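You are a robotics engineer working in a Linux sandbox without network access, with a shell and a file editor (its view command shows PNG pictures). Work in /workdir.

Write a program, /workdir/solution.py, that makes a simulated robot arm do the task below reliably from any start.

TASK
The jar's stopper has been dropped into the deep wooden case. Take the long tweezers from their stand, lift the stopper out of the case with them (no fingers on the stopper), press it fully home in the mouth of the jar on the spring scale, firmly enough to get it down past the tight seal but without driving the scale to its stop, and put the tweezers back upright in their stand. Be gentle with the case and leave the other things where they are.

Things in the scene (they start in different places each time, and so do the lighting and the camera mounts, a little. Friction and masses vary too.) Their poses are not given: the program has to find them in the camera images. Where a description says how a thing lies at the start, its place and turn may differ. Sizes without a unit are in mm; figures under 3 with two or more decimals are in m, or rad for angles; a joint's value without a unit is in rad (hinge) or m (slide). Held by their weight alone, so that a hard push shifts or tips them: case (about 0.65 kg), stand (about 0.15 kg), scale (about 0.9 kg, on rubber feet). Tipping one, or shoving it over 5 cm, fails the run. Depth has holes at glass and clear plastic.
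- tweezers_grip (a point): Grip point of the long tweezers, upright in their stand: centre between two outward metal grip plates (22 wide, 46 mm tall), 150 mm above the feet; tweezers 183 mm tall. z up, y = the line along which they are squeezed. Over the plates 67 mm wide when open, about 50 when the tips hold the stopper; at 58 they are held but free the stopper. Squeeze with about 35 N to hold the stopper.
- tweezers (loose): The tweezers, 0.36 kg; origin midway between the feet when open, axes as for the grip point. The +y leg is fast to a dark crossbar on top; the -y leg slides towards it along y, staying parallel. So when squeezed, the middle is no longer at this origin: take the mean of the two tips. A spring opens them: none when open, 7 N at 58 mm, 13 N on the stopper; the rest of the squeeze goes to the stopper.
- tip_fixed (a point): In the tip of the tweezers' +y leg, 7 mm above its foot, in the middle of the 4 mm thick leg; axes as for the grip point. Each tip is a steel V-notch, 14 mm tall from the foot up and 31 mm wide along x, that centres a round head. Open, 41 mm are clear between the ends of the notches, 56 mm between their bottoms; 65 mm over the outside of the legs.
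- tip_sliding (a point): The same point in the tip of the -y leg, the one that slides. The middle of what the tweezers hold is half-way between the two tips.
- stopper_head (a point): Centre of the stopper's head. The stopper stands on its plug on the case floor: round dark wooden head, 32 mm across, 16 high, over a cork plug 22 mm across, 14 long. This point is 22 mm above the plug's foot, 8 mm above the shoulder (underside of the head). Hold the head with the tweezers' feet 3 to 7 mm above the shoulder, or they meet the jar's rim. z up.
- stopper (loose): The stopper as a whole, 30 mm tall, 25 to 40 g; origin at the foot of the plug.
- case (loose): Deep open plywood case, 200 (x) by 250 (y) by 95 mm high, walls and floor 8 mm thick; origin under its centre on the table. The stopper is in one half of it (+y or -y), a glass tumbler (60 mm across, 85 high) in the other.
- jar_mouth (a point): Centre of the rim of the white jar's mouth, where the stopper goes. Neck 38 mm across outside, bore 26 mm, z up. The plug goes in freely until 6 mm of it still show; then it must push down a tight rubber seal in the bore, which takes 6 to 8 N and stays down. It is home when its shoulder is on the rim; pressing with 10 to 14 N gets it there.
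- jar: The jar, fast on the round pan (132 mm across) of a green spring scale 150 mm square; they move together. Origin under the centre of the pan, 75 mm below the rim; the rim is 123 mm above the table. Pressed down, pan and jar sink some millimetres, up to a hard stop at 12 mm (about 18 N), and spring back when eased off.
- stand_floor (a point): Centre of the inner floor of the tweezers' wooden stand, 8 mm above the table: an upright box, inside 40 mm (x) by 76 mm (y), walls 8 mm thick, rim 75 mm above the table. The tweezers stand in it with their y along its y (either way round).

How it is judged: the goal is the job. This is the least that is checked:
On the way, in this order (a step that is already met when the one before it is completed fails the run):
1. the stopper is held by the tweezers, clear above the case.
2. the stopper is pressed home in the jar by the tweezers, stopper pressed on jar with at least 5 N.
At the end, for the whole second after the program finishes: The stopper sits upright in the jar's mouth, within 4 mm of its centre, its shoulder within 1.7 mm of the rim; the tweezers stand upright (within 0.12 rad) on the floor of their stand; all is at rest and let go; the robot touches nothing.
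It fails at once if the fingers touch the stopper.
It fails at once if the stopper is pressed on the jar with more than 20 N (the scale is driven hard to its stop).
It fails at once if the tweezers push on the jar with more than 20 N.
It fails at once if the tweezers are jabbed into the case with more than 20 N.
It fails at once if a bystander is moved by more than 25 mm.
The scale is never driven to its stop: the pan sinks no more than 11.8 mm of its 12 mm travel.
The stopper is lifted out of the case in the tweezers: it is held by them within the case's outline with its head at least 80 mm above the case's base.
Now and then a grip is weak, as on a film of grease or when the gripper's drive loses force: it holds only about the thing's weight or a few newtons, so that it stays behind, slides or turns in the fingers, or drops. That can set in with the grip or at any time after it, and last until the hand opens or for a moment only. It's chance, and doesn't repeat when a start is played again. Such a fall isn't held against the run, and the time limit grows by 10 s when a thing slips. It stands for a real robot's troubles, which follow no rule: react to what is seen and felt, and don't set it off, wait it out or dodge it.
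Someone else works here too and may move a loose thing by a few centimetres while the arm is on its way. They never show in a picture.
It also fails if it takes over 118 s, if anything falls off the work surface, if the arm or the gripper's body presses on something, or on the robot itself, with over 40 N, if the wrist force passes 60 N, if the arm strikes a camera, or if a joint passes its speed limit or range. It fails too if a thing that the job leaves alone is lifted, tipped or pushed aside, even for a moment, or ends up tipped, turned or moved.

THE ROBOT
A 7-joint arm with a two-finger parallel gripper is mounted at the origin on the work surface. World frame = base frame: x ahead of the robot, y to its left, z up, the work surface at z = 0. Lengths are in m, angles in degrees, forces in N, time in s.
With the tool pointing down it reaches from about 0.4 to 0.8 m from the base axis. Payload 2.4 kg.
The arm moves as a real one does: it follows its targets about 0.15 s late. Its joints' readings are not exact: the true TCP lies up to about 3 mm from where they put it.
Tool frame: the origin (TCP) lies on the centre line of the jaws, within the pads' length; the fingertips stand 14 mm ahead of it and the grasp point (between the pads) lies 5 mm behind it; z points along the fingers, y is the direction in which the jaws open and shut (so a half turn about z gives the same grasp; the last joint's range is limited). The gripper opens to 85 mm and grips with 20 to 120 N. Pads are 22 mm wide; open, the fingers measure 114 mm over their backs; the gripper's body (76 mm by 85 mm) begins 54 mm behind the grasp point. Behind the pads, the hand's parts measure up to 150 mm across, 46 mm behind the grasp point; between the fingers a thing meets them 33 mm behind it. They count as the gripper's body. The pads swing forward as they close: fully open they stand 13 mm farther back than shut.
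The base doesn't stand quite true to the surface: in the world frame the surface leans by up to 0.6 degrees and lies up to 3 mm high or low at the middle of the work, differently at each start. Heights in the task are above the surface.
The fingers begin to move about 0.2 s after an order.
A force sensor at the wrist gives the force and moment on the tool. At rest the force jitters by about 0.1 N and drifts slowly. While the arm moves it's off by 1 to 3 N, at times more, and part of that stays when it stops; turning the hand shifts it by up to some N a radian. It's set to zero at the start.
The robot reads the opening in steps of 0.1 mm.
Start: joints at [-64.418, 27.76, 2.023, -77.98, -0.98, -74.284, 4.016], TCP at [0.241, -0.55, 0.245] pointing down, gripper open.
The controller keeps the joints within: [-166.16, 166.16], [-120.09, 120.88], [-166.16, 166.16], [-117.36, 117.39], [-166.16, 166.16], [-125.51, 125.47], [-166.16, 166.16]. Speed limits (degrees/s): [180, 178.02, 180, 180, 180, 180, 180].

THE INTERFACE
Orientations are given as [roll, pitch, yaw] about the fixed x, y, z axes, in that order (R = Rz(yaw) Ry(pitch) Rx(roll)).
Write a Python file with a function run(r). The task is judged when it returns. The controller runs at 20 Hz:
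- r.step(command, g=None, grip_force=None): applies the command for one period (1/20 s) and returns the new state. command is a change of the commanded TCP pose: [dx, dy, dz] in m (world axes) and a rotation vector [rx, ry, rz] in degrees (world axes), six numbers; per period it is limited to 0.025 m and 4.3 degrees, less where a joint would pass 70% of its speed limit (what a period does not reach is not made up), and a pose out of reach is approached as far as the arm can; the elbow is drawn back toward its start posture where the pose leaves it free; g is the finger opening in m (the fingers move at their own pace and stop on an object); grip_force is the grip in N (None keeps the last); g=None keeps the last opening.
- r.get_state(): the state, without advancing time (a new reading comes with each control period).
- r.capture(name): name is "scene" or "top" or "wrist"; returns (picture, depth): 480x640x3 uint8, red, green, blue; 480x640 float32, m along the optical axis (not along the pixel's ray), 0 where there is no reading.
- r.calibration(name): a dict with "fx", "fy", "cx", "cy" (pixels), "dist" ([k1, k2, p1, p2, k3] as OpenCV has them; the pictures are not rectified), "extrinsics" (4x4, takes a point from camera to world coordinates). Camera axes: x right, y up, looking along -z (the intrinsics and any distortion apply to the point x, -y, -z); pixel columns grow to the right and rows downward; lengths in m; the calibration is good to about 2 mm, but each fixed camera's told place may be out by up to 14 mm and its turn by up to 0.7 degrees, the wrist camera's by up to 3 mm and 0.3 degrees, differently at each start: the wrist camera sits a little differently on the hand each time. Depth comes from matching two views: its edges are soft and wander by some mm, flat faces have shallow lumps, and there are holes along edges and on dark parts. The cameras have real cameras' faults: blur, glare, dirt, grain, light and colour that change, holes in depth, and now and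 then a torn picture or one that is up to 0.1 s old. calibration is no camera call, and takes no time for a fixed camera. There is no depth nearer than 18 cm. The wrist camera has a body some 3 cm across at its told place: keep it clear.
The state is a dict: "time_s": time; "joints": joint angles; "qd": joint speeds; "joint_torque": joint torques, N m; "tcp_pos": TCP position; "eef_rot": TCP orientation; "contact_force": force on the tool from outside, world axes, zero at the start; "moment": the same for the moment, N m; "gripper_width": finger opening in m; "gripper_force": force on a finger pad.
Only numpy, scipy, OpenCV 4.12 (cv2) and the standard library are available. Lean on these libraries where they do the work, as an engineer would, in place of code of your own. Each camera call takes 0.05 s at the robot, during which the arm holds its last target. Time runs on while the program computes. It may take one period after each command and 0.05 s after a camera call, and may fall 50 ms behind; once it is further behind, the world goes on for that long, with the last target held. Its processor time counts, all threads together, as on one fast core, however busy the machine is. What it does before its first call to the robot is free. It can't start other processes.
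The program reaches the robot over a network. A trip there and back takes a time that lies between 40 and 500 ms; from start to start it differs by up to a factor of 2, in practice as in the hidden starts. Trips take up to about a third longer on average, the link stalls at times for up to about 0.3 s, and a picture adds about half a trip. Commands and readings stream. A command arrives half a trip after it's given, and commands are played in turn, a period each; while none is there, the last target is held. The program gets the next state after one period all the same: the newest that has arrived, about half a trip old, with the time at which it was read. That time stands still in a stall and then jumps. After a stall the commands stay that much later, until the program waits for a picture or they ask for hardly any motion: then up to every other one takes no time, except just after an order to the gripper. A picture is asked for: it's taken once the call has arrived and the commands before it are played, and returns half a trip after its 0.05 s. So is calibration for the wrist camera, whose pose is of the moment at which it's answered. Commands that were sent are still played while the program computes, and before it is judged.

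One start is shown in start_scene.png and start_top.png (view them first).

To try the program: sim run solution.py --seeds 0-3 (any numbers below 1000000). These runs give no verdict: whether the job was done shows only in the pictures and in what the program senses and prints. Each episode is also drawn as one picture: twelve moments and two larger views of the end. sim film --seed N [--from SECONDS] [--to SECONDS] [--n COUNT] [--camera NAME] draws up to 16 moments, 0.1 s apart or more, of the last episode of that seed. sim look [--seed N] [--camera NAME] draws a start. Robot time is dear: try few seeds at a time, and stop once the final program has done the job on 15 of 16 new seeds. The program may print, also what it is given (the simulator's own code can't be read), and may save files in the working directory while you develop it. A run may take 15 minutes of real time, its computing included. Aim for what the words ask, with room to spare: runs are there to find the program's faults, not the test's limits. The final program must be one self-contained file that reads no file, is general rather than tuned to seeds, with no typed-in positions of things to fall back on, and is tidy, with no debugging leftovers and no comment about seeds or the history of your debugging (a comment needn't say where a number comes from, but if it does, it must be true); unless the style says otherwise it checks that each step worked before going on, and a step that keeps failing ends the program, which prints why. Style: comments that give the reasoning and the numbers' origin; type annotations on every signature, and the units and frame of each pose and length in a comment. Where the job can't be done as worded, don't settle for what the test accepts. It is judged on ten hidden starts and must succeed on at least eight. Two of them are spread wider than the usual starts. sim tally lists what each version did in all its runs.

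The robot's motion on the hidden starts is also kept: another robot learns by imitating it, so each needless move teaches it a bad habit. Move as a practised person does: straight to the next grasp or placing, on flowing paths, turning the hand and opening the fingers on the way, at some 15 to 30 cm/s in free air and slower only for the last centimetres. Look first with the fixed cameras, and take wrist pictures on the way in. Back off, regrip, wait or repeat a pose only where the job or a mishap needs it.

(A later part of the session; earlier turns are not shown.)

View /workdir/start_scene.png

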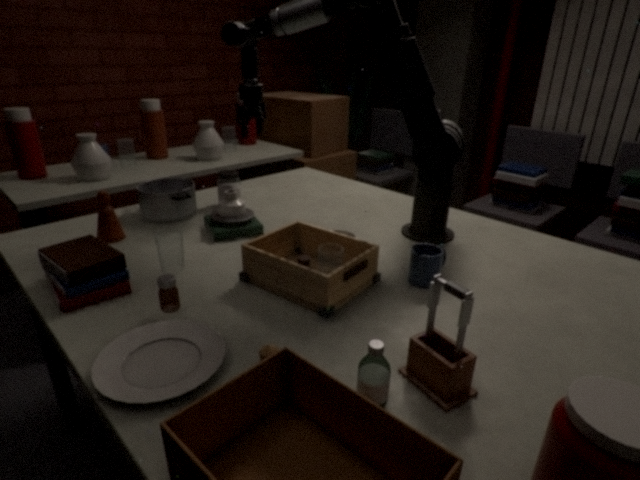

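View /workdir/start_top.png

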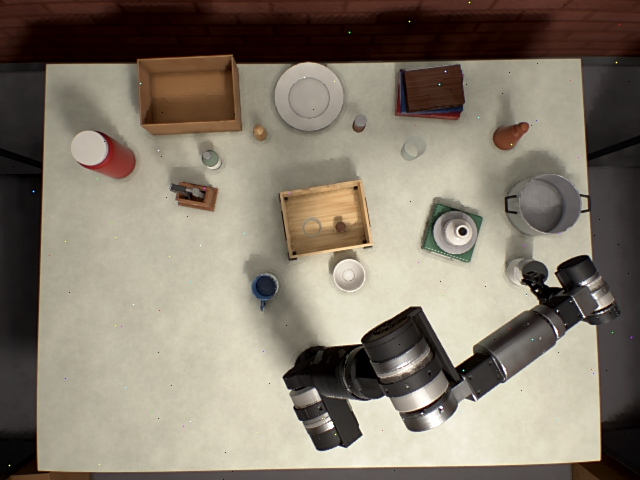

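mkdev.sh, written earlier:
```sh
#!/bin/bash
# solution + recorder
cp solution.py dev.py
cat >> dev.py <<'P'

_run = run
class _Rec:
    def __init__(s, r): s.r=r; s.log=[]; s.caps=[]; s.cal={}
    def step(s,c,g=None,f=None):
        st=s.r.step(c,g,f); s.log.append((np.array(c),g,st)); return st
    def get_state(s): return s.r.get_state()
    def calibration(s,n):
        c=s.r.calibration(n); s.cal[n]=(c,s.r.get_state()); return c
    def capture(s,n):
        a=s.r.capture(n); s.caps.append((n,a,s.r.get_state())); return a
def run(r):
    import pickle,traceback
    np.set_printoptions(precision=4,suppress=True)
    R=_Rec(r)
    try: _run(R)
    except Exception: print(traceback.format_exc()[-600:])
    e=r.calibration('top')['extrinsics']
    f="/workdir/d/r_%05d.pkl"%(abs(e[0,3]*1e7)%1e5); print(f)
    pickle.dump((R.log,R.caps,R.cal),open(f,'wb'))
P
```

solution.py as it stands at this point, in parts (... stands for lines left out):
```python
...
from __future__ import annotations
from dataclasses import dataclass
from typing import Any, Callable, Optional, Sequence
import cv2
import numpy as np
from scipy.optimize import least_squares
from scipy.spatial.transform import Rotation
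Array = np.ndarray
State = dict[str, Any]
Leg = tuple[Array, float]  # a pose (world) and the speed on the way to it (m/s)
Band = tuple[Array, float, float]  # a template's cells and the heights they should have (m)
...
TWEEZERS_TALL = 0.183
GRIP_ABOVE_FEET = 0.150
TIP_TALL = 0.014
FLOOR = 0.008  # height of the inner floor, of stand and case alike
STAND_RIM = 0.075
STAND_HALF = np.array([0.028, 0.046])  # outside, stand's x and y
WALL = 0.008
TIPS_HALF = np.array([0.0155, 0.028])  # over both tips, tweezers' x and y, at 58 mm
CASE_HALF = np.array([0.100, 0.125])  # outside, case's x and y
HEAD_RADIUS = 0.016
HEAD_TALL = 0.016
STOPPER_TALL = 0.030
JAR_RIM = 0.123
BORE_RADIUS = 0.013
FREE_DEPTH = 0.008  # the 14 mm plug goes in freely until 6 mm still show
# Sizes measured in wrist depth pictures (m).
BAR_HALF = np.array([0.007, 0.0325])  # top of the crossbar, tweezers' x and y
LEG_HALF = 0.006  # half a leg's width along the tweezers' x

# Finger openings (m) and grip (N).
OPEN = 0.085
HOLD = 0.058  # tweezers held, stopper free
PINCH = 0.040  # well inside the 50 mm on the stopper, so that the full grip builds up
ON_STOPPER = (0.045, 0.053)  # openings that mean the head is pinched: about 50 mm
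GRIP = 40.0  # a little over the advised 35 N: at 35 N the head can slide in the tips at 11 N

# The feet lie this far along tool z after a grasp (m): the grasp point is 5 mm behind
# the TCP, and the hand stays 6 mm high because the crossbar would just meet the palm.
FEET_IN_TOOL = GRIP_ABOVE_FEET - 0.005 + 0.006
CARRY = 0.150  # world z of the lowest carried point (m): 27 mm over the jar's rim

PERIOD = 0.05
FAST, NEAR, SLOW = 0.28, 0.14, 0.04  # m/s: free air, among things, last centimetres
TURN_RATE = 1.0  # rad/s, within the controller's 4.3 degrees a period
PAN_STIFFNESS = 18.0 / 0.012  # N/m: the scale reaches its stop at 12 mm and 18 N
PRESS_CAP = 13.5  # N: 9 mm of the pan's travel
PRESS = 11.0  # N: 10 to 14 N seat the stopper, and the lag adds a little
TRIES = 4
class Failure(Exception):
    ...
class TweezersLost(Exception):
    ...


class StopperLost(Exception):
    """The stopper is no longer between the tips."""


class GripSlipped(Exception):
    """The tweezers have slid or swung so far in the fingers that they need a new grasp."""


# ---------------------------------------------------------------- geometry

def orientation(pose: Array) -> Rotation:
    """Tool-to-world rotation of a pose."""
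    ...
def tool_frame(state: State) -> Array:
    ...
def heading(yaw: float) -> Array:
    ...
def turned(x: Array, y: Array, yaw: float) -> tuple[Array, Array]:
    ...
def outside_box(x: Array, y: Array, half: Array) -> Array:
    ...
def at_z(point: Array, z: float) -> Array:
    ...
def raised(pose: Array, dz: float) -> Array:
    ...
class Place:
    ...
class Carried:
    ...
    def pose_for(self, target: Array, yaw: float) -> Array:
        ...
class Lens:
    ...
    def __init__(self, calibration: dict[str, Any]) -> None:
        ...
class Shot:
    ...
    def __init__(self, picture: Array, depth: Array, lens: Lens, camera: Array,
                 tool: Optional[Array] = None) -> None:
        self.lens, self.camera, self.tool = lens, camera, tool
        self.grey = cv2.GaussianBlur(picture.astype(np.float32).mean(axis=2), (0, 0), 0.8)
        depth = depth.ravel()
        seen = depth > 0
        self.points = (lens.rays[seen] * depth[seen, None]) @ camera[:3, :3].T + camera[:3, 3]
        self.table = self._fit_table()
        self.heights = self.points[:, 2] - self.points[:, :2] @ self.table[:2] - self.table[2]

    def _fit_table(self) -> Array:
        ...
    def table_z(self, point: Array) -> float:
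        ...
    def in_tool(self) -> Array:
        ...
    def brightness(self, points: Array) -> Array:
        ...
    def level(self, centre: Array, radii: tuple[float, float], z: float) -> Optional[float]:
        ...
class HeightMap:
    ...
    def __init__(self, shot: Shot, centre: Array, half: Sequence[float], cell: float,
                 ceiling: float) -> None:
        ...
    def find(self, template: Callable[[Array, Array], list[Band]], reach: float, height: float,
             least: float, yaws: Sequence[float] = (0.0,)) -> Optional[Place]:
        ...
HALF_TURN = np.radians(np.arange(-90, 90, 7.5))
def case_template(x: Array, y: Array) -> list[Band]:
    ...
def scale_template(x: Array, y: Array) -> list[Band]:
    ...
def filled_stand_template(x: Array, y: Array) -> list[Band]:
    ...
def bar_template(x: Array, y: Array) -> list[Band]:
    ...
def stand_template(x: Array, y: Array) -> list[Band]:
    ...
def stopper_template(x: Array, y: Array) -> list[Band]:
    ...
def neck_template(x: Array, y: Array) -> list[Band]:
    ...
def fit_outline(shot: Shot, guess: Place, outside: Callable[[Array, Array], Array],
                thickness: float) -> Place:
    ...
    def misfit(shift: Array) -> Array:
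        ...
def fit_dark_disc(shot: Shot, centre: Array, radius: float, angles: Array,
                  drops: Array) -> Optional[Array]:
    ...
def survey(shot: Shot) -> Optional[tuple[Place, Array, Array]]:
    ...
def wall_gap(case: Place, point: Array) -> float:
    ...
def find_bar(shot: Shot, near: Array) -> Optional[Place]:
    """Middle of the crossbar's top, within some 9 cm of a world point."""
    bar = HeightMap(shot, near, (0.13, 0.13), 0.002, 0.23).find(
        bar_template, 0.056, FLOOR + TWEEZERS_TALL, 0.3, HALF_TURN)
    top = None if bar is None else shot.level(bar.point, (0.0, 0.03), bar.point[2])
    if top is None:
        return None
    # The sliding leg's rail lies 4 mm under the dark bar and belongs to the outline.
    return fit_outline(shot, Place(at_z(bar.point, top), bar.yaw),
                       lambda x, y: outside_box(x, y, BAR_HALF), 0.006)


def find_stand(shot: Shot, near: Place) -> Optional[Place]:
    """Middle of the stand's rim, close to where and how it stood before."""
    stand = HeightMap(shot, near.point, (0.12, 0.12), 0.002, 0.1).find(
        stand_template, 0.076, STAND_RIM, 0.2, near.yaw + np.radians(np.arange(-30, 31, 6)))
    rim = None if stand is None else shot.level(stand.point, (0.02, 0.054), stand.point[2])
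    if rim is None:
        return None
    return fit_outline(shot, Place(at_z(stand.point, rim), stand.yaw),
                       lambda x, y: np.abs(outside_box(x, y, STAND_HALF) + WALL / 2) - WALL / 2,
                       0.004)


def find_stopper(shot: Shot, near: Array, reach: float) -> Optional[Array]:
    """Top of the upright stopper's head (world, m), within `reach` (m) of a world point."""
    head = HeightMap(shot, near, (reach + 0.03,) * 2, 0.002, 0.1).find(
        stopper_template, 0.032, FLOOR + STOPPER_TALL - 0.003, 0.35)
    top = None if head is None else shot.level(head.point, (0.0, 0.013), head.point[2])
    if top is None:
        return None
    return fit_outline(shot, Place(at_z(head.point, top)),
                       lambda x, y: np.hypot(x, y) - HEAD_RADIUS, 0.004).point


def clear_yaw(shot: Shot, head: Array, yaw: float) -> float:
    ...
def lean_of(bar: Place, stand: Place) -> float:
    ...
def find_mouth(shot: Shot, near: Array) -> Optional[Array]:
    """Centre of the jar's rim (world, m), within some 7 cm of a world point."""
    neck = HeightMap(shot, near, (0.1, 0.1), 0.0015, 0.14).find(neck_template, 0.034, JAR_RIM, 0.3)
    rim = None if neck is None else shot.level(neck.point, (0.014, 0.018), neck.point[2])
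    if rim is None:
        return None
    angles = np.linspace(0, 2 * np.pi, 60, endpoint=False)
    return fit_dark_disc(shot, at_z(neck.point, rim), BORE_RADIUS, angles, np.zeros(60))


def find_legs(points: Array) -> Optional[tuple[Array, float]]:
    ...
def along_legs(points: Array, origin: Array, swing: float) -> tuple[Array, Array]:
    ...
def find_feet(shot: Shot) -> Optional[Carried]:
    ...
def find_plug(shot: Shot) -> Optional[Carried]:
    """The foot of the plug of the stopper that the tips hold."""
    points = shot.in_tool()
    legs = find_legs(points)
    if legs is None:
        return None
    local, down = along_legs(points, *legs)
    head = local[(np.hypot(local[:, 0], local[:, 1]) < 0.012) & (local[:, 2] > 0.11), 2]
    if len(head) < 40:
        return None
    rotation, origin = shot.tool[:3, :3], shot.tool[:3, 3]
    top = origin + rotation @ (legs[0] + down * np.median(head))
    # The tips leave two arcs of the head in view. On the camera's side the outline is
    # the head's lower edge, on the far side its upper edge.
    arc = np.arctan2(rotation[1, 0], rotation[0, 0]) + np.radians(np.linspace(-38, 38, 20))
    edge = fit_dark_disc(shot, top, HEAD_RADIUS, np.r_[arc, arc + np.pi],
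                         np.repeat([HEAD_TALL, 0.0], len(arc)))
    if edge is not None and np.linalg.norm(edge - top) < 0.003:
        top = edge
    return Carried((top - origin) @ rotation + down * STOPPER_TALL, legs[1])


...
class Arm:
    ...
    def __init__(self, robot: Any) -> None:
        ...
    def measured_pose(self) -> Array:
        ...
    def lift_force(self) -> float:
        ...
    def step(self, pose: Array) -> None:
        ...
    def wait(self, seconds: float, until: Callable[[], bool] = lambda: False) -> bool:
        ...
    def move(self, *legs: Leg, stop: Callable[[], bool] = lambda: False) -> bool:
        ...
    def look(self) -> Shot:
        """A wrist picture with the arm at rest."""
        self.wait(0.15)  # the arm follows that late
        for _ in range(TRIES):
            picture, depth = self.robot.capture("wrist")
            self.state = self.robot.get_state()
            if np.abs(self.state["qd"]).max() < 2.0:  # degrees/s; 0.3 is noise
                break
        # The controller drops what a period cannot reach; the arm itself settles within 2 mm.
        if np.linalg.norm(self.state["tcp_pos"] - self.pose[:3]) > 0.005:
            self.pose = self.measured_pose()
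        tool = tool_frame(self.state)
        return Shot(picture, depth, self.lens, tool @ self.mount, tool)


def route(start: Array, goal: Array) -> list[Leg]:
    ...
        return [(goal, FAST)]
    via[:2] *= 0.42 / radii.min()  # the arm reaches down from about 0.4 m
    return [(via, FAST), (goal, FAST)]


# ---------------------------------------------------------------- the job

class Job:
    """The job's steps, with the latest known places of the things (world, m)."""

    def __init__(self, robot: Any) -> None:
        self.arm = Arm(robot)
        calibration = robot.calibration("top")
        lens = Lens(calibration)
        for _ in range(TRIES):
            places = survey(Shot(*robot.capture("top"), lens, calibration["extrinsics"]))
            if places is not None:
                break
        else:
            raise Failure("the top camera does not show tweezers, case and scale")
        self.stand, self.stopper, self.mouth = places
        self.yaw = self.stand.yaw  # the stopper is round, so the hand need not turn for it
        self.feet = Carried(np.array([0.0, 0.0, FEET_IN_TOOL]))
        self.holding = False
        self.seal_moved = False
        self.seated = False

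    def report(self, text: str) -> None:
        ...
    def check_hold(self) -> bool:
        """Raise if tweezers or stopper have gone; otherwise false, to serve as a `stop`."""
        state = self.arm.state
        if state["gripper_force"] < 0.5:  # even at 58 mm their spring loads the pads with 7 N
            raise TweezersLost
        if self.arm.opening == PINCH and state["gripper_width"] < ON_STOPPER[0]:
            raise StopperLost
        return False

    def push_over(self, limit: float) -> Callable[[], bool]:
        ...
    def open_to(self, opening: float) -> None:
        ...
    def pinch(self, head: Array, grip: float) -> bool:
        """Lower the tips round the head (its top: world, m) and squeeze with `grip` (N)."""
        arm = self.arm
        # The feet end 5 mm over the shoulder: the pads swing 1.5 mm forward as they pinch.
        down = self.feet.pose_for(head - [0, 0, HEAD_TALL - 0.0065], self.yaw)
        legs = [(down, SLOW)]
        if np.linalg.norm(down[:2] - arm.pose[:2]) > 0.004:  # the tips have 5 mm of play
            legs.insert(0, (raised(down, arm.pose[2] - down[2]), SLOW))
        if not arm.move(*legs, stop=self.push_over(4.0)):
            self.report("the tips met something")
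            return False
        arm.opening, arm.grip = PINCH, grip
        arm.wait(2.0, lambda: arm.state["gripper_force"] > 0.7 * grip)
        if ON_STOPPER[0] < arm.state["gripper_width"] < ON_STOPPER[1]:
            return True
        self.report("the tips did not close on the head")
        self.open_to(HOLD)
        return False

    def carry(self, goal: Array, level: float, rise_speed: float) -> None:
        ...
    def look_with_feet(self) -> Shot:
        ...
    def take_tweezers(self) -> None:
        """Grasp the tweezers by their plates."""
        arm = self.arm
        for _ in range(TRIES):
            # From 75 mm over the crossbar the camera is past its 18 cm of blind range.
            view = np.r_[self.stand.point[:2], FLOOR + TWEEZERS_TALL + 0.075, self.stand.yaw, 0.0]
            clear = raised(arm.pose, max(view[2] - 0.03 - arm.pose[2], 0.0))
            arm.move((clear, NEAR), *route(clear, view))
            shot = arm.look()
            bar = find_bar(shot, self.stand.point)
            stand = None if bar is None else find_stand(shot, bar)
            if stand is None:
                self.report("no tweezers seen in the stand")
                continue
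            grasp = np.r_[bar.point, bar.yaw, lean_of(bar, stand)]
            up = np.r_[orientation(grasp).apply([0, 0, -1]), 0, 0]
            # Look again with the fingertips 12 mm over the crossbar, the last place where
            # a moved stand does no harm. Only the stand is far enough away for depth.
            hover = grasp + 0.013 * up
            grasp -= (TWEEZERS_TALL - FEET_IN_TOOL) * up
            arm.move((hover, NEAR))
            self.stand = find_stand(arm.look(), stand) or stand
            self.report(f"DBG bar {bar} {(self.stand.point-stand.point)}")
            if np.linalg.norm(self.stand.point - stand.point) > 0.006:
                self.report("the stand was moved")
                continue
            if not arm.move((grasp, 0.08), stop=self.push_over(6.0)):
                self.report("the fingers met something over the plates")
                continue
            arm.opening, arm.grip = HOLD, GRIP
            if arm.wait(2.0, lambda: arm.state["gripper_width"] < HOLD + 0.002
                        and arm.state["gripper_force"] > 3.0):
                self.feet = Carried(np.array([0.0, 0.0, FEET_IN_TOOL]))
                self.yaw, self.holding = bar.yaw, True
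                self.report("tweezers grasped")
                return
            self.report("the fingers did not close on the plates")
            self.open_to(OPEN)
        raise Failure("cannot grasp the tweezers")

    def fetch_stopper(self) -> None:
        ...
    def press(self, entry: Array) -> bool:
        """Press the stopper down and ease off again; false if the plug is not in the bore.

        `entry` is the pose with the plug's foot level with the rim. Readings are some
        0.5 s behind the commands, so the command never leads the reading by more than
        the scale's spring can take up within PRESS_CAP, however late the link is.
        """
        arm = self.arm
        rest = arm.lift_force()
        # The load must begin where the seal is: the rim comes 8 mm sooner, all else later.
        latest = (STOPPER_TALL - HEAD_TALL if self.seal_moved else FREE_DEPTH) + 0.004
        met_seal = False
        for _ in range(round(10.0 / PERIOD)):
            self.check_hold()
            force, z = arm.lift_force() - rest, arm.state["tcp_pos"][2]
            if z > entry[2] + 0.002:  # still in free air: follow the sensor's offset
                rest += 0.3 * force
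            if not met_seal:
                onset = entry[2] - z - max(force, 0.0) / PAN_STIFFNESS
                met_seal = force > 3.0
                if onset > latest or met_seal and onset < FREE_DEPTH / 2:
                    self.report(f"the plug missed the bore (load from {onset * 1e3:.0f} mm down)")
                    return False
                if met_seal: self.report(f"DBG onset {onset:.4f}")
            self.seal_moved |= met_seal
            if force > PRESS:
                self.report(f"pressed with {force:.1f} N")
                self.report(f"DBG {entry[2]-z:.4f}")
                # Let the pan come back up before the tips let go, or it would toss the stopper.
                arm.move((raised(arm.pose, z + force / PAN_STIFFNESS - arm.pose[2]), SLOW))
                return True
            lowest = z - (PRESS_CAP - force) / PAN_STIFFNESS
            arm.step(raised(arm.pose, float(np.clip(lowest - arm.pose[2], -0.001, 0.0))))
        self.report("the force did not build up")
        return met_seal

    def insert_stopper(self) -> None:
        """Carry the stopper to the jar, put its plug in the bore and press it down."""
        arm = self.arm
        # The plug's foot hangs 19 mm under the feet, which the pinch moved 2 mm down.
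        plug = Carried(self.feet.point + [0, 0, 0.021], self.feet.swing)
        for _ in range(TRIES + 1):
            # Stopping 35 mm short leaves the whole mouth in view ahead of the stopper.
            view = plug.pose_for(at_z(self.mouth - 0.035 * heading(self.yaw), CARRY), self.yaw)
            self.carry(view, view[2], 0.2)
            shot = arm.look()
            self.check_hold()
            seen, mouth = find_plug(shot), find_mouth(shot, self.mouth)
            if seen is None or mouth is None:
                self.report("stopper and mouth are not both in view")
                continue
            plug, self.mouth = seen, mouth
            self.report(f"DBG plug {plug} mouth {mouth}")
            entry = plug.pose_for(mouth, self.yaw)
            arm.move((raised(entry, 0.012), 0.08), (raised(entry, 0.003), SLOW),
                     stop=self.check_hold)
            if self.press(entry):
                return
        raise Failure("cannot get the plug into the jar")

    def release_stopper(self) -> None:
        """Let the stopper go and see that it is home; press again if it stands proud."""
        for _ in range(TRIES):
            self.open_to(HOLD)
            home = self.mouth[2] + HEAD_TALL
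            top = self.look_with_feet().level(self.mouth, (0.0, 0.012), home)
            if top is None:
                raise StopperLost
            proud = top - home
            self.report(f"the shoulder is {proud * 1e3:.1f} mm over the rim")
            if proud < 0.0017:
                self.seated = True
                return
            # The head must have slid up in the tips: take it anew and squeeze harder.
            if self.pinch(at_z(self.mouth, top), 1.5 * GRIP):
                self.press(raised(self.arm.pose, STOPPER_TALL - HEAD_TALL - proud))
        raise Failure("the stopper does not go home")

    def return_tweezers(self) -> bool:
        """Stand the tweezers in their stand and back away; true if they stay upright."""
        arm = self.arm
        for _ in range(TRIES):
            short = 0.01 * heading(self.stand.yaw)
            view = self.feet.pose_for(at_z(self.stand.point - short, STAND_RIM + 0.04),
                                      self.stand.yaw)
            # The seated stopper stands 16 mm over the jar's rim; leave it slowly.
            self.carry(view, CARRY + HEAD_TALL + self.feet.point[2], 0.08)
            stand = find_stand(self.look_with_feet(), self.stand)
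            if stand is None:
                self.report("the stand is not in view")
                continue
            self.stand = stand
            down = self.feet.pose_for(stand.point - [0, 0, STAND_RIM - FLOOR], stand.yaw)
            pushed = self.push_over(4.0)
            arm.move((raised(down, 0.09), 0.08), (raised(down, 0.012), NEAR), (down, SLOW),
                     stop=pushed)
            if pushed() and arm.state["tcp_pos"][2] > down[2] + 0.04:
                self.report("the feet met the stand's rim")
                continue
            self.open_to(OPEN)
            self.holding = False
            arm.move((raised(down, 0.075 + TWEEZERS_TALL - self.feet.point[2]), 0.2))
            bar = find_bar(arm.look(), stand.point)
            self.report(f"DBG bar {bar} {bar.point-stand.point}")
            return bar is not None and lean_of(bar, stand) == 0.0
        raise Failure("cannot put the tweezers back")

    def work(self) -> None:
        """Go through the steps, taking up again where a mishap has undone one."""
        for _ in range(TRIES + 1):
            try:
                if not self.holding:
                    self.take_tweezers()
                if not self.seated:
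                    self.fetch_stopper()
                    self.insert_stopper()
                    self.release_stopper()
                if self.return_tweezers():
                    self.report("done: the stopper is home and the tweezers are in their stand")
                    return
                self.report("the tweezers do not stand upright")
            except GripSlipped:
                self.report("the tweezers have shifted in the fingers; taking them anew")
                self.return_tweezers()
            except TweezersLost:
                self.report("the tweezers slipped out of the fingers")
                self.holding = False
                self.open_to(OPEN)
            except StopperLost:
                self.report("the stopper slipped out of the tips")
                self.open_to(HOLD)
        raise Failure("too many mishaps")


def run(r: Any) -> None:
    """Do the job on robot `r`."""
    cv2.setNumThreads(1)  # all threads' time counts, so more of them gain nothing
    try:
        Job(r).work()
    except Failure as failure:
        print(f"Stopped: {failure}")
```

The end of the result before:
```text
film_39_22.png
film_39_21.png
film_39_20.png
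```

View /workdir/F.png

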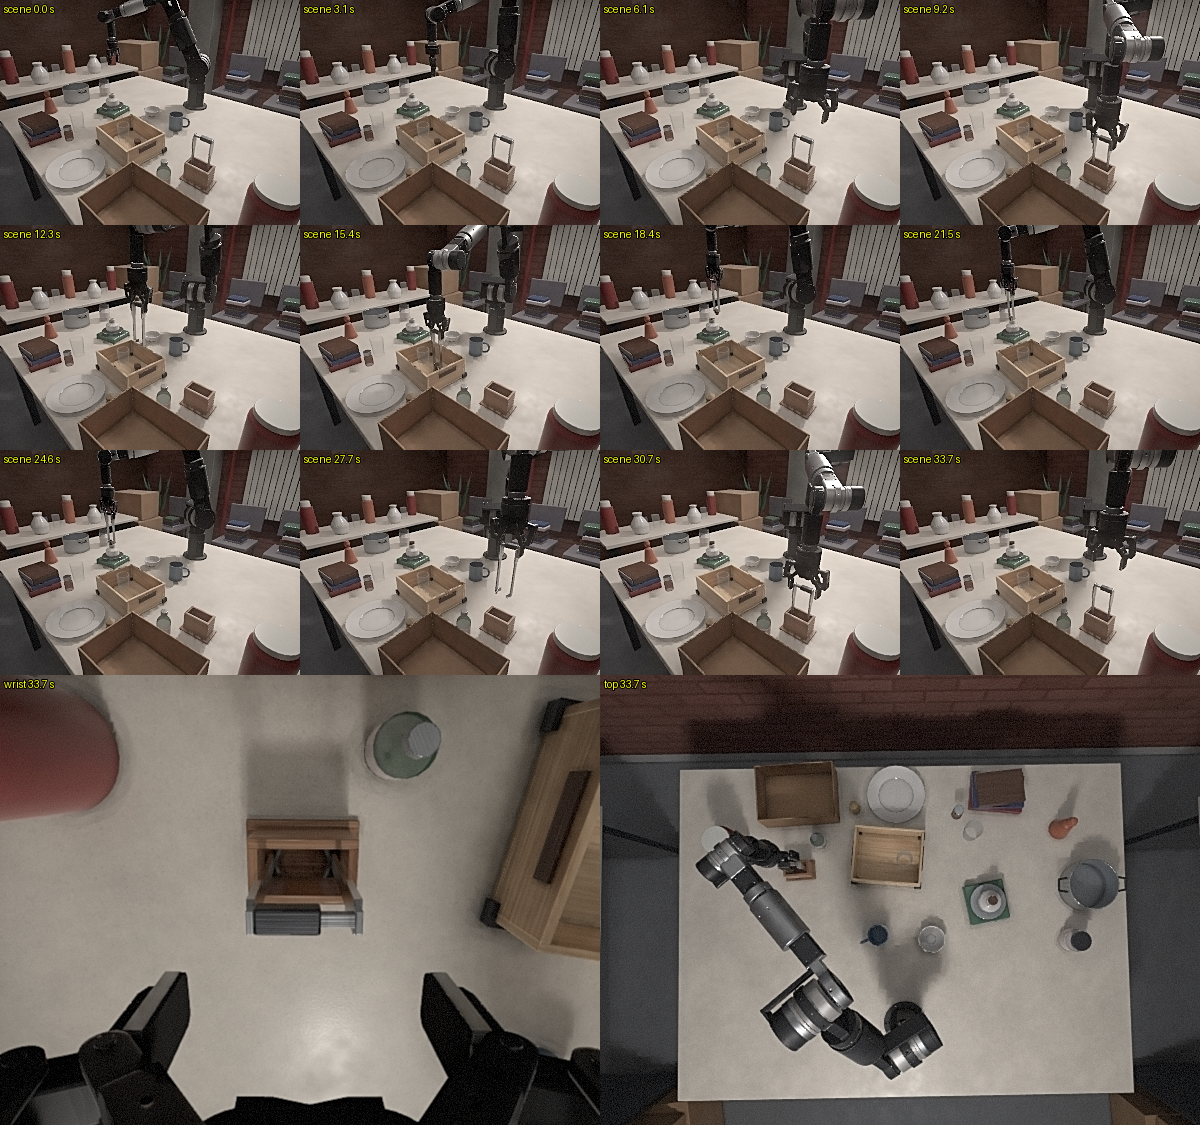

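```bash
cd /workdir; cat > mg2.py <<'E'
import pickle,glob,numpy as np,cv2
from solution import *
np.set_printoptions(precision=1,suppress=True,linewidth=200)
rng=np.random.default_rng(0)
def spoil(a,fr):
    im,d=a;n=cv2.GaussianBlur(rng.normal(size=d.shape).astype('f4'),(0,0),3);d=d*(n>np.quantile(n,fr))
    return np.clip(im*.3+rng.normal(0,3,im.shape),0,255).astype('u1'),d
for f in sorted(glob.glob('d/r_*.pkl')):
    log,caps,cal=pickle.load(open(f,'rb'))
    c,s=cal['wrist'];L=Lens(c);M=np.linalg.inv(tool_frame(s))@c['extrinsics']
    n,a,s=[c for c in caps if c[2]['gripper_width']<.05][-1];T=tool_frame(s);sh=Shot(*a,L,T@M,T)
    p=find_plug(sh);o,sw=find_legs(sh.in_tool());lg=o+np.array([np.sin(sw),0,1])*[.14,0,.14]
    e=[(lambda q: np.nan if q is None else np.linalg.norm(q.point-p.point)*1e3)(find_plug(Shot(*spoil(a,.35),L,T@M,T))) for i in range(6)]
    print(f[4:9],np.array([abs(c[2]['qd']).max() for c in caps[1:]]),p.point*1e3,lg[:2]*1e3,np.array(e))
E
python3 mg2.py
```

```text
05990 [3.4 0.4 2.2 0.2 0.4 0.6 1.5 0.2 1.6 0.3] [ -3.4   1.1 173.5] [-1.6  0.6] [0.2 0.1 0.2 0.8 0.3 0.5]
06843 [0.7 0.7 0.8 0.4 0.6 0.3 0.8 0.2] [ -3.    1.7 175.1] [-1.   1.4] [0.9 1.5 0.5 0.8 1.3 2.1]
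09730 [1.8 1.7 1.2 0.4 1.  0.2 2.  0.4] [ -2.7   2.6 174.6] [-1.5  1.5] [0.7 0.1 0.1 0.2 0.4 0.4]
10135 [1.9 1.3 0.8 0.8 0.5 0.2 0.4 0.3] [ -0.4  -1.7 175.1] [ 1.  -1.7] [0.2 0.2 0.4 0.4 0.5 1.1]
19508 [0.6 0.2 0.3 0.4 0.6 0.2 0.1 0.4 0.2] [ -0.1  -0.5 173.2] [ 1.2 -0.9] [0.2 0.2 0.3 0.2 0.3 0.3]
20591 [2.8 0.2 2.3 0.1 0.5 0.6 0.8 0.2 2.5 0.2 0.9] [ -2.2   0.8 173.3] [-1.5  0.4] [0.5 0.1 0.3 0.4 0.4 0.8]
23770 [0.7 1.  1.2 1.1 0.9 0.2 2.  0.1 0.6] [  0.5  -0.1 172.1] [ 1.5 -0.6] [1.1 0.5 0.2 0.4 0.3 0.2]
29448 [1.5 1.5 1.5 0.8 0.6 0.1 1.6 0.4] [ -1.8  -0.2 172.9] [-0.1 -0.6] [0.1 0.1 0.1 0.2 0.2 0.5]
33454 [1.8 0.8 0.3 0.3 1.3 0.3 1.3 0.4] [ -4.6   0.1 173.1] [-2.6 -0.8] [0.3 0.1 0.2 0.1 0.2 0.1]
36765 [1.1 0.5 0.4 0.3 0.4 0.1 0.6 0.1] [ -4.3   0.7 174.2] [-2.1  0.3] [1.6 0.9 4.2 3.3 1.9 1.6]
42072 [4.  0.2 3.  0.2 1.6 0.5 1.7 0.2 2.7 0.1 0.9] [ -1.8  -0.6 174.3] [-0.7 -0.8] [0.4 0.2 0.2 0.2 0.1 0.6]
44064 [2.7 0.1 1.  1.1 0.1 1.7 0.3 1.3 0.5] [ -1.2  -3.2 174.7] [ 0.6 -1.7] [1.  1.8 2.6 0.7 2.2 2. ]
45428 [0.6 0.5 0.3 0.9 0.1 0.4 0.2] [ -2.1  -0.8 173.2] [-0.8 -0.2] [0.1 0.1 0.3 0.1 0.4 0.5]
50849 [1.8 0.9 0.7 0.4 1.1 0.1 0.8 0.6] [ -2.4  -2.9 171.9] [-0.9 -2.8] [0.3 0.2 1.1 0.2 0.2 0. ]
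59457 [1.2 0.7 0.6 0.9 0.1 1.4 0.6] [ -1.6   0.4 171.8] [-0.3  0.2] [0.5 0.2 0.1 0.2 0.1 0.2]
60174 [2.  0.1 1.8 0.7 1.4 0.2 1.9 0.5] [ -3.3  -2.2 174. ] [-1.8 -2.4] [0.4 0.1 0.2 0.3 0.3 0.1]
75808 [1.8 1.5 1.1 0.3 0.9 0.2 0.7 0.4] [ -5.4   1.9 175.7] [-3.5  0.9] [1.1 0.3 0.9 0.1 0.4 0.3]
78030 [2.9 0.2 2.2 0.1 1.1 0.3 1.5 0.3 2.2 0.1 0.5] [ -4.    1.7 173. ] [-2.   1.1] [0.7 0.8 0.3 0.5 0.6 0.2]
81536 [2.3 0.2 1.6 0.2 0.3 0.9 0.1 1.4 0.2] [ -1.4   1.  173.9] [-0.1  0.3] [0.1 0.3 0.1 0.6 0.1 0.5]
85218 [2.8 0.3 1.5 0.1 0.2 1.2 0.3 1.5 0.2] [  0.2   0.8 173.9] [1.5 0.3] [0.5 0.6 0.1 0.1 0.2 0.9]
90403 [3.4 0.1 2.2 0.2 0.8 0.4 1.  0.2 1.9 0.5] [ -0.4   0.3 174.5] [0.  0.3] [1.9 0.4 0.6 0.8 1.3 1.3]
92649 [2.6 0.2 1.7 0.9 0.3 0.8 0.2 2.1 0.2 0.5] [ -2.3  -3.3 172. ] [-1.2 -3.2] [0.1 0.3 0.6 0.1 0.3 0.4]
96610 [1.2 1.  1.2 0.8 0.9 0.1 1.4 0.3] [ -1.4   0.  171.9] [ 0.4 -0.3] [0.1 0.4 0.1 0.1 0.3 0.2]
```

```bash
cd /workdir; python3 - <<'E'
s=open('solution.py').read()
def rep(a,b):
    global s
    assert s.count(a)==1,a
    s=s.replace(a,b)
rep('''        self.grey = cv2.GaussianBlur(picture.astype(np.float32).mean(axis=2), (0, 0), 0.8)''',
'''        # Without red, the brown head is dark even against the green scale.
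        self.grey = cv2.GaussianBlur(picture[..., 1:].mean(axis=2, dtype=np.float32), (0, 0), 0.8)''')
rep('LEG_HALF = 0.006','LEG_HALF = 0.007')
rep("self.wait(0.15)  # the arm follows that late","self.wait(0.25)  # the arm follows 0.15 s late, and a picture may be 0.1 s old")
rep("< 2.0:  # degrees/s; 0.3 is noise","< 3.0:  # degrees/s; about 0.3 is noise")
rep("STAND_RIM, 0.2, near.yaw","STAND_RIM, 0.13, near.yaw")
rep('''    """Middle of the stand's rim, close to where and how it stood before."""
''','''    """Middle of the stand's rim, close to where and how it stood before."""
    # The tweezers hide about half of the rim, hence the low score asked for.
''')
rep('''    if top is None:
        return None
    return fit_outline(shot, Place(at_z(head.point, top)),
                       lambda x, y: np.hypot(x, y) - HEAD_RADIUS, 0.004).point
''','''    if top is None:
        return None
    centre = fit_outline(shot, Place(at_z(head.point, top)),
                         lambda x, y: np.hypot(x, y) - HEAD_RADIUS, 0.004).point
    # A stopper on its side is about as tall, but its top is not flat.
    face = shot.points[(np.hypot(*(shot.points[:, :2] - centre[:2]).T) < 0.013)
                       & (shot.points[:, 2] < top + 0.01), 2]
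    return centre if len(face) and np.mean(np.abs(face - top) < 0.0025) > 0.75 else None
''')
rep('''    angles = np.linspace(0, 2 * np.pi, 60, endpoint=False)
    return fit_dark_disc(shot, at_z(neck.point, rim), BORE_RADIUS, angles, np.zeros(60))
''','''    # Soft edges make the narrow rim read 0.6 mm low, compared with the head seated on it.
    ring = fit_outline(shot, Place(at_z(neck.point, rim + 0.0006)),
                       lambda x, y: np.abs(np.hypot(x, y) - 0.016) - 0.003, 0.004).point
    angles = np.linspace(0, 2 * np.pi, 60, endpoint=False)
    bore = fit_dark_disc(shot, ring, BORE_RADIUS, angles, np.zeros(len(angles)))
    return ring if bore is None else bore
''')
rep("np.linalg.norm(edge - top) < 0.003","np.linalg.norm(edge - top) < 0.0025")
rep('''    """The tweezers have slid or swung so far in the fingers that they need a new grasp."""''','''    """The tweezers are still held, but so badly or weakly that they need a new grasp."""''')
rep('''        self.holding = False
        self.seal_moved = False
        self.seated = False
''','''        self.holding = False  # the tweezers are in the fingers
        self.inserted = False  # the plug has reached the seal
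        self.seated = False  # the stopper has been seen home
''')
rep('''        if self.arm.opening == PINCH and state["gripper_width"] < ON_STOPPER[0]:
''','''        if self.arm.opening == PINCH and not on_stopper(state):
''')
rep('''class Job:
''','''def on_stopper(state: State) -> bool:
    """Whether the opening is that of tweezers pinching the head: about 50 mm."""
    return 0.045 < state["gripper_width"] < 0.053


class Job:
''')
rep("ON_STOPPER = (0.045, 0.053)  # openings that mean the head is pinched: about 50 mm\n","")
rep('''        arm.wait(2.0, lambda: arm.state["gripper_force"] > 0.7 * grip)
        if ON_STOPPER[0] < arm.state["gripper_width"] < ON_STOPPER[1]:
            return True
        self.report("the tips did not close on the head")
        self.open_to(HOLD)
        return False
''','''        firm = arm.wait(2.0, lambda: arm.state["gripper_force"] > 0.7 * grip)
        if firm and on_stopper(arm.state):
            return True
        self.report("the tips did not close firmly on the head")
        weak = not firm and arm.state["gripper_width"] > PINCH + 0.005
        self.open_to(HOLD)
        if weak:
            raise GripSlipped
        return False
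''')
rep('''            self.stand = find_stand(arm.look(), stand) or stand
            self.report(f"DBG bar {bar} {(self.stand.point-stand.point)}")
            if np.linalg.norm(self.stand.point - stand.point) > 0.006:
                self.report("the stand was moved")
''','''            again = find_stand(arm.look(), stand)
            self.stand = again or stand
            if again is None or np.linalg.norm(again.point - stand.point) > 0.006:
                self.report("the stand is no longer where it was")
''')
rep("if self.seal_moved else","if self.inserted else")
rep("self.seal_moved |= met_seal","self.inserted |= met_seal")
rep('''        for _ in range(TRIES + 1):
            # Stopping 35 mm short leaves the whole mouth in view ahead of the stopper.
            view = plug.pose_for(at_z(self.mouth - 0.035 * heading(self.yaw), CARRY), self.yaw)
''','''        misses = 0  # at the jar's present place
        for _ in range(2 * TRIES):
            # Stopping 35 mm short leaves the whole mouth in view ahead of the stopper.
            view = plug.pose_for(at_z(self.mouth - 0.035 * heading(self.yaw), CARRY), self.yaw)
''')
rep('''            plug, self.mouth = seen, mouth
            self.report(f"DBG plug {plug} mouth {mouth}")
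            entry = plug.pose_for(mouth, self.yaw)
''','''            if np.linalg.norm(mouth - self.mouth) > 0.004:
                misses = 0
            plug, self.mouth = seen, mouth
            self.report(f"DBG plug {plug} mouth {mouth}")
            entry = plug.pose_for(mouth, self.yaw)
            if misses > 1:  # the pictures mislead: try round about, by the plug's 2 mm of play
                entry[:3] += 0.002 * heading(self.yaw + misses * np.pi / 2)
''')
rep('''            if self.press(entry):
                return
''','''            if self.press(entry):
                return
            misses += 1
''')
rep('''            if top is None:
                raise StopperLost
''','''            if top is None:
                self.report("the stopper is not seen in the jar")
                continue
''')
rep("if proud < 0.0017:","if proud < 0.0013:  # 1.7 mm are allowed; the reading scatters by 0.3 mm")
a=s.index('    def work(self)');b=s.index('def run(r')
s=s[:a]+'''    def work(self) -> None:
        """Go through the steps, taking up again where a mishap has undone one."""
        regrasp = False
        for _ in range(TRIES + 1):
            try:
                if regrasp and self.holding:
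                    self.return_tweezers()
                regrasp = False
                if not self.holding:
                    self.take_tweezers()
                if not self.inserted:
                    self.fetch_stopper()
                    self.insert_stopper()
                elif not self.seated:  # back over the head, which may stand 6 mm proud
                    over = self.feet.pose_for(self.mouth + [0, 0, HEAD_TALL + 0.018], self.yaw)
                    self.carry(over, over[2], 0.2)
                if not self.seated:
                    self.release_stopper()
                if self.return_tweezers():
                    self.report("done: the stopper is home and the tweezers are in their stand")
                    return
                self.report("the tweezers do not stand upright")
            except GripSlipped:
                self.report("the grasp on the tweezers is bad; taking them anew")
                regrasp = True
            except TweezersLost:
                self.report("the tweezers slipped out of the fingers")
                self.holding = False
                self.open_to(OPEN)
            except StopperLost:
                self.report("the stopper slipped out of the tips")
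                self.open_to(HOLD)
        raise Failure("too many mishaps")


'''+s[b:]
open('solution.py','w').write(s)
E
python3 mg2.py | cut -d']' -f2-; python3 mg.py | grep -E "^(h1|h2|mouth|plug|st|disc|dr)"
cat > mkinj.sh <<'E'
#!/bin/bash
# dev.py with an injected fault: $1 = name
./mkdev.sh; cp dev.py inj_$1.py
cat >> inj_$1.py <<P

MODE="$1"
P
cat >> inj_$1.py <<'P'
_step=_Rec.step
def _inj(s,c,g=None,f=None):
    d=s.__dict__; d.setdefault('n',{}); d['z']=d.get('z',0)+c[2]; c=np.array(c)
    if g!=d.get('g'): d['g']=g; d['n'][g]=d['n'].get(g,0)+1; d['z0']=d['z']; d['k']=0
    first=d['n'][g]==1; up=d['z']-d['z0']
    if MODE=='stay' and g==HOLD and first and up>0.025: g=0.0655
    if MODE=='slide' and g==HOLD and first and up>0.002 and d['k']<6: d['k']+=1; g=0.0655
    if MODE=='soft' and g==PINCH and first and up>0.11: d['soft']=1
    if MODE=='soft' and g==PINCH and first and d.get('soft'): f=20.
    if MODE=='drop' and g==PINCH and first and up>0.002: g=0.056
    if MODE=='drive' and g==PINCH and first: g=0.056
    return _step(s,c,g,f)
_Rec.step=_inj
P
E
chmod +x mkinj.sh; for m in stay slide soft drop; do ./mkinj.sh $m; done
i=30; for m in stay slide soft drop; do sim run inj_$m.py --seeds $i > o_$m.log; i=$((i+1)); echo == $m; grep -vE "DBG (plug|head)|printed" o_$m.log| cut -c1-200; done
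```

```text
 [ -3.4   1.  173.5] [-2.6  0.6] [0.1 0.3 0.2 0.3 0.5 0.6]
 [ -3.1   1.6 175. ] [-2.   1.4] [0.7 1.1 0.7 1.  1.2 1.2]
 [ -2.7   2.5 174.6] [-2.5  1.5] [0.7 0.2 0.2 0.4 0.5 0.7]
 [ -0.4  -1.8 175.1] [-0.  -1.7] [0.1 0.4 0.5 0.4 0.6 0.3]
 [ -0.2  -0.7 173.1] [ 0.2 -0.9] [0.1 0.1 0.3 0.4 0.6 0.1]
 [ -2.2   0.6 173.3] [-2.5  0.4] [0.9 0.1 0.6 0.4 0.4 0.9]
 [  0.5  -0.2 172.1] [ 0.5 -0.6] [1.2 0.6 0.5 0.1 0.1 0.3]
 [ -1.8  -0.2 172.9] [-1.1 -0.6] [0.2 0.3 0.1 0.3 0.3 0.5]
 [ -4.6  -0.  173.1] [-3.6 -0.8] [0.3 0.1 0.2 0.1 0.2 0.2]
 [ -4.3   0.7 174.2] [-3.1  0.3] [0.7 0.3 3.3 2.4 1.  0.7]
 [ -1.8  -0.5 174.3] [-1.7 -0.8] [0.3 0.2 0.1 0.4 0.1 0.2]
 [ -0.8  -2.5 174.7] [-0.4 -1.7] [0.3 0.8 0.3 0.2 0.6 1.2]
 [ -2.1  -0.8 173.2] [-1.8 -0.2] [0.4 0.3 0.2 0.2 0.4 0.5]
 [ -2.4  -2.8 171.9] [-1.9 -2.8] [0.1 0.2 3.7 0.3 0.2 0.2]
 [ -1.6   0.4 171.8] [-1.3  0.2] [0.4 0.2 0.1 0.2 0.4 0.2]
 [ -3.3  -2.2 174.1] [-2.8 -2.4] [0.5 0.3 0.4 0.4 0.6 0.2]
 [ -5.4   2.  175.7] [-4.5  0.9] [0.7 0.3 0.9 0.3 0.8 0.5]
 [ -4.    1.6 173. ] [-3.   1.1] [0.4 0.1 0.4 0.9 0.5 0.2]
 [ -1.4   1.  173.9] [-1.1  0.3] [0.2 0.4 0.3 0.4 0.1 0.3]
 [  0.2   0.8 173.9] [0.5 0.3] [0.6 0.4 0.1 0.2 0.3 0.6]
 [ -1.4   0.3 174.5] [-1.   0.3] [0.8 0.8 1.1 0.4 0.6 0.6]
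 [ -2.3  -3.3 172. ] [-2.2 -3.2] [0.1 0.1 0.8 0.1 0.1 0.3]
 [ -1.4  -0.1 171.9] [-0.6 -0.3] [0.5 0.4 0.3 0.3 0.  0.2]
stopper_template 30 [0.66 0.68 0.97 1.   1.  ] none 0
stand_template 30 [0.28 0.32 0.4  0.52 0.53] none 0
disc40 10 [0.68 0.74 0.96 1.   1.  ] none 0
dr40 10 [-1.2  -1.04 -0.72 -0.6  -0.51] none 0
disc60 10 [0.77 0.86 0.98 1.   1.  ] none 0
dr60 10 [-1.09 -1.08 -0.99 -0.84 -0.7 ] none 0
st0 10 [0.09 0.1  0.19 0.23 0.34] none 0
st1 10 [0.12 0.13 0.16 0.23 0.24] none 0
st2 10 [0.07 0.12 0.22 0.27 0.37] none 0
h1 10 [0.16 0.17 0.61 1.37 1.97] none 0
h2 10 [0.18 0.2  0.32 0.46 0.46] none 0
plug 10 [0.13 0.15 0.64 2.03 7.1 ] none 0
mouth 10 [0.08 0.08 0.24 0.38 0.79] none 0
st1-st0 10 [0.56 0.61 1.14 2.49 2.56] none 0
== stay
seed 30: ran (42.99 s, 1.18 s of it while the program computed)
  peaks (forces smoothed over 0.04 s; joint_speed as a share of its limit): {'wrist_N': 15.03, 'joint_speed': 0.19}
      9.4 s  tweezers grasped
     10.5 s  the tweezers slipped out of the fingers
     16.2 s  tweezers grasped
     19.8 s  DBG feet Carried(point=array([-0.0014, -0.0002,  0.153 ]), swing=0.008911004031892792)
     21.8 s  DBG feet Carried(point=array([-0.0016, -0.0002,  0.153 ]), swing=0.005111862738303059)
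     23.4 s  stopper pinched
     29.0 s  DBG onset 0.0089
     30.3 s  pressed with 11.2 N
     30.3 s  DBG 0.0223
     32.3 s  DBG feet Carried(point=array([-0.001 , -0.0002,  0.1529]), swing=0.014143840715879064)
     32.3 s  the shoulder is -0.6 mm over the rim
     36.9 s  DBG feet Carried(point=array([-0.0014, -0.0002,  0.1531]), swing=0.01008473996988334)
     41.4 s  DBG bar Place(point=array([0.4889, 0.3725, 0.1889]), yaw=-0.3306640113087322) [0.0005 0.0009 0.1159]
     41.4 s  done: the stopper is home and the tweezers are in their stand
    /workdir/d/r_70516.pkl
seed 30 drawn, picture: /workdir/pics/film_40_30.png
1 run
== slide
seed 31: ran (43.38 s, 1.02 s of it while the program computed)
  peaks (forces smoothed over 0.04 s; joint_speed as a share of its limit): {'wrist_N': 12.78, 'joint_speed': 0.16}
      7.4 s  tweezers grasped
      8.3 s  the tweezers slipped out of the fingers
     14.3 s  tweezers grasped
     17.7 s  DBG feet Carried(point=array([-0.0005,  0.002 ,  0.1538]), swing=0.0048127218010050165)
     19.6 s  DBG feet Carried(point=array([0.    , 0.002 , 0.1532]), swing=0.01029085795590351)
     21.2 s  stopper pinched
     26.9 s  DBG onset 0.0083
     31.1 s  pressed with 11.0 N
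     31.1 s  DBG 0.0277
     33.2 s  DBG feet Carried(point=array([-0.0007,  0.0022,  0.1533]), swing=0.0036735057091046353)
     33.2 s  the shoulder is -0.3 mm over the rim
     37.7 s  DBG feet Carried(point=array([-0.0005,  0.0021,  0.1536]), swing=0.006574812825867667)
     41.8 s  DBG bar Place(point=array([ 0.5986, -0.3493,  0.1937]), yaw=-0.2762474036196949) [ 0.0005 -0.0015  0.1165]
     41.8 s  done: the stopper is home and the tweezers are in their stand
    /workdir/d/r_87303.pkl
seed 31 drawn, picture: /workdir/pics/film_41_31.png
1 run
== soft
seed 32: ran (37.59 s, 0.99 s of it while the program computed)
  peaks (forces smoothed over 0.04 s; joint_speed as a share of its limit): {'wrist_N': 11.26, 'joint_speed': 0.21}
      9.9 s  tweezers grasped
     13.3 s  DBG feet Carried(point=array([ 0.0002, -0.0008,  0.1529]), swing=0.014536176281411791)
     15.4 s  DBG feet Carried(point=array([-0.0006, -0.0004,  0.1527]), swing=0.004371577422926041)
     17.1 s  stopper pinched
     23.2 s  DBG onset 0.0080
     24.7 s  pressed with 11.1 N
     24.7 s  DBG 0.0216
     26.8 s  DBG feet Carried(point=array([-0.0004, -0.0007,  0.1526]), swing=-0.0011551536930568544)
     26.8 s  the shoulder is -0.2 mm over the rim
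     31.9 s  DBG feet Carried(point=array([-0.0012, -0.0005,  0.1527]), swing=-0.004010613738500307)
     36.0 s  DBG bar Place(point=array([0.4633, 0.4271, 0.1951]), yaw=0.12894810630364606) [ 0.0011 -0.0005  0.116 ]
     36.0 s  done: the stopper is home and the tweezers are in their stand
    /workdir/d/r_60525.pkl
seed 32 drawn, picture: /workdir/pics/film_42_32.png
1 run
== drop
seed 33: ran (40.62 s, 0.85 s of it while the program computed)
  peaks (forces smoothed over 0.04 s; joint_speed as a share of its limit): {'wrist_N': 11.69, 'joint_speed': 0.19}
      7.5 s  tweezers grasped
     10.4 s  DBG feet Carried(point=array([-0.0034, -0.0004,  0.153 ]), swing=-0.015657995026518993)
     12.6 s  DBG feet Carried(point=array([-0.0027, -0.0003,  0.1531]), swing=-0.01192820599770828)
     14.2 s  stopper pinched
     14.9 s  the stopper slipped out of the tips
     16.4 s  DBG feet Carried(point=array([-0.0035, -0.0003,  0.1529]), swing=-0.01903227976768574)
     18.4 s  DBG feet Carried(point=array([-0.0028, -0.0004,  0.1529]), swing=-0.010081183979156898)
     20.0 s  stopper pinched
     26.4 s  DBG onset 0.0077
     28.2 s  pressed with 11.1 N
     28.2 s  DBG 0.0212
     30.4 s  DBG feet Carried(point=array([-0.0027, -0.0003,  0.1525]), swing=-0.008502275930643507)
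     30.4 s  the shoulder is 0.0 mm over the rim
     34.8 s  DBG feet Carried(point=array([-0.0035, -0.0003,  0.153 ]), swing=-0.018133258598740085)
     39.1 s  DBG bar Place(point=array([ 0.4387, -0.3061,  0.1908]), yaw=0.0057927392746234515) [0.0045 0.0003 0.1164]
     39.1 s  done: the stopper is home and the tweezers are in their stand
    /workdir/d/r_76315.pkl
seed 33 drawn, picture: /workdir/pics/film_43_33.png
1 run
```

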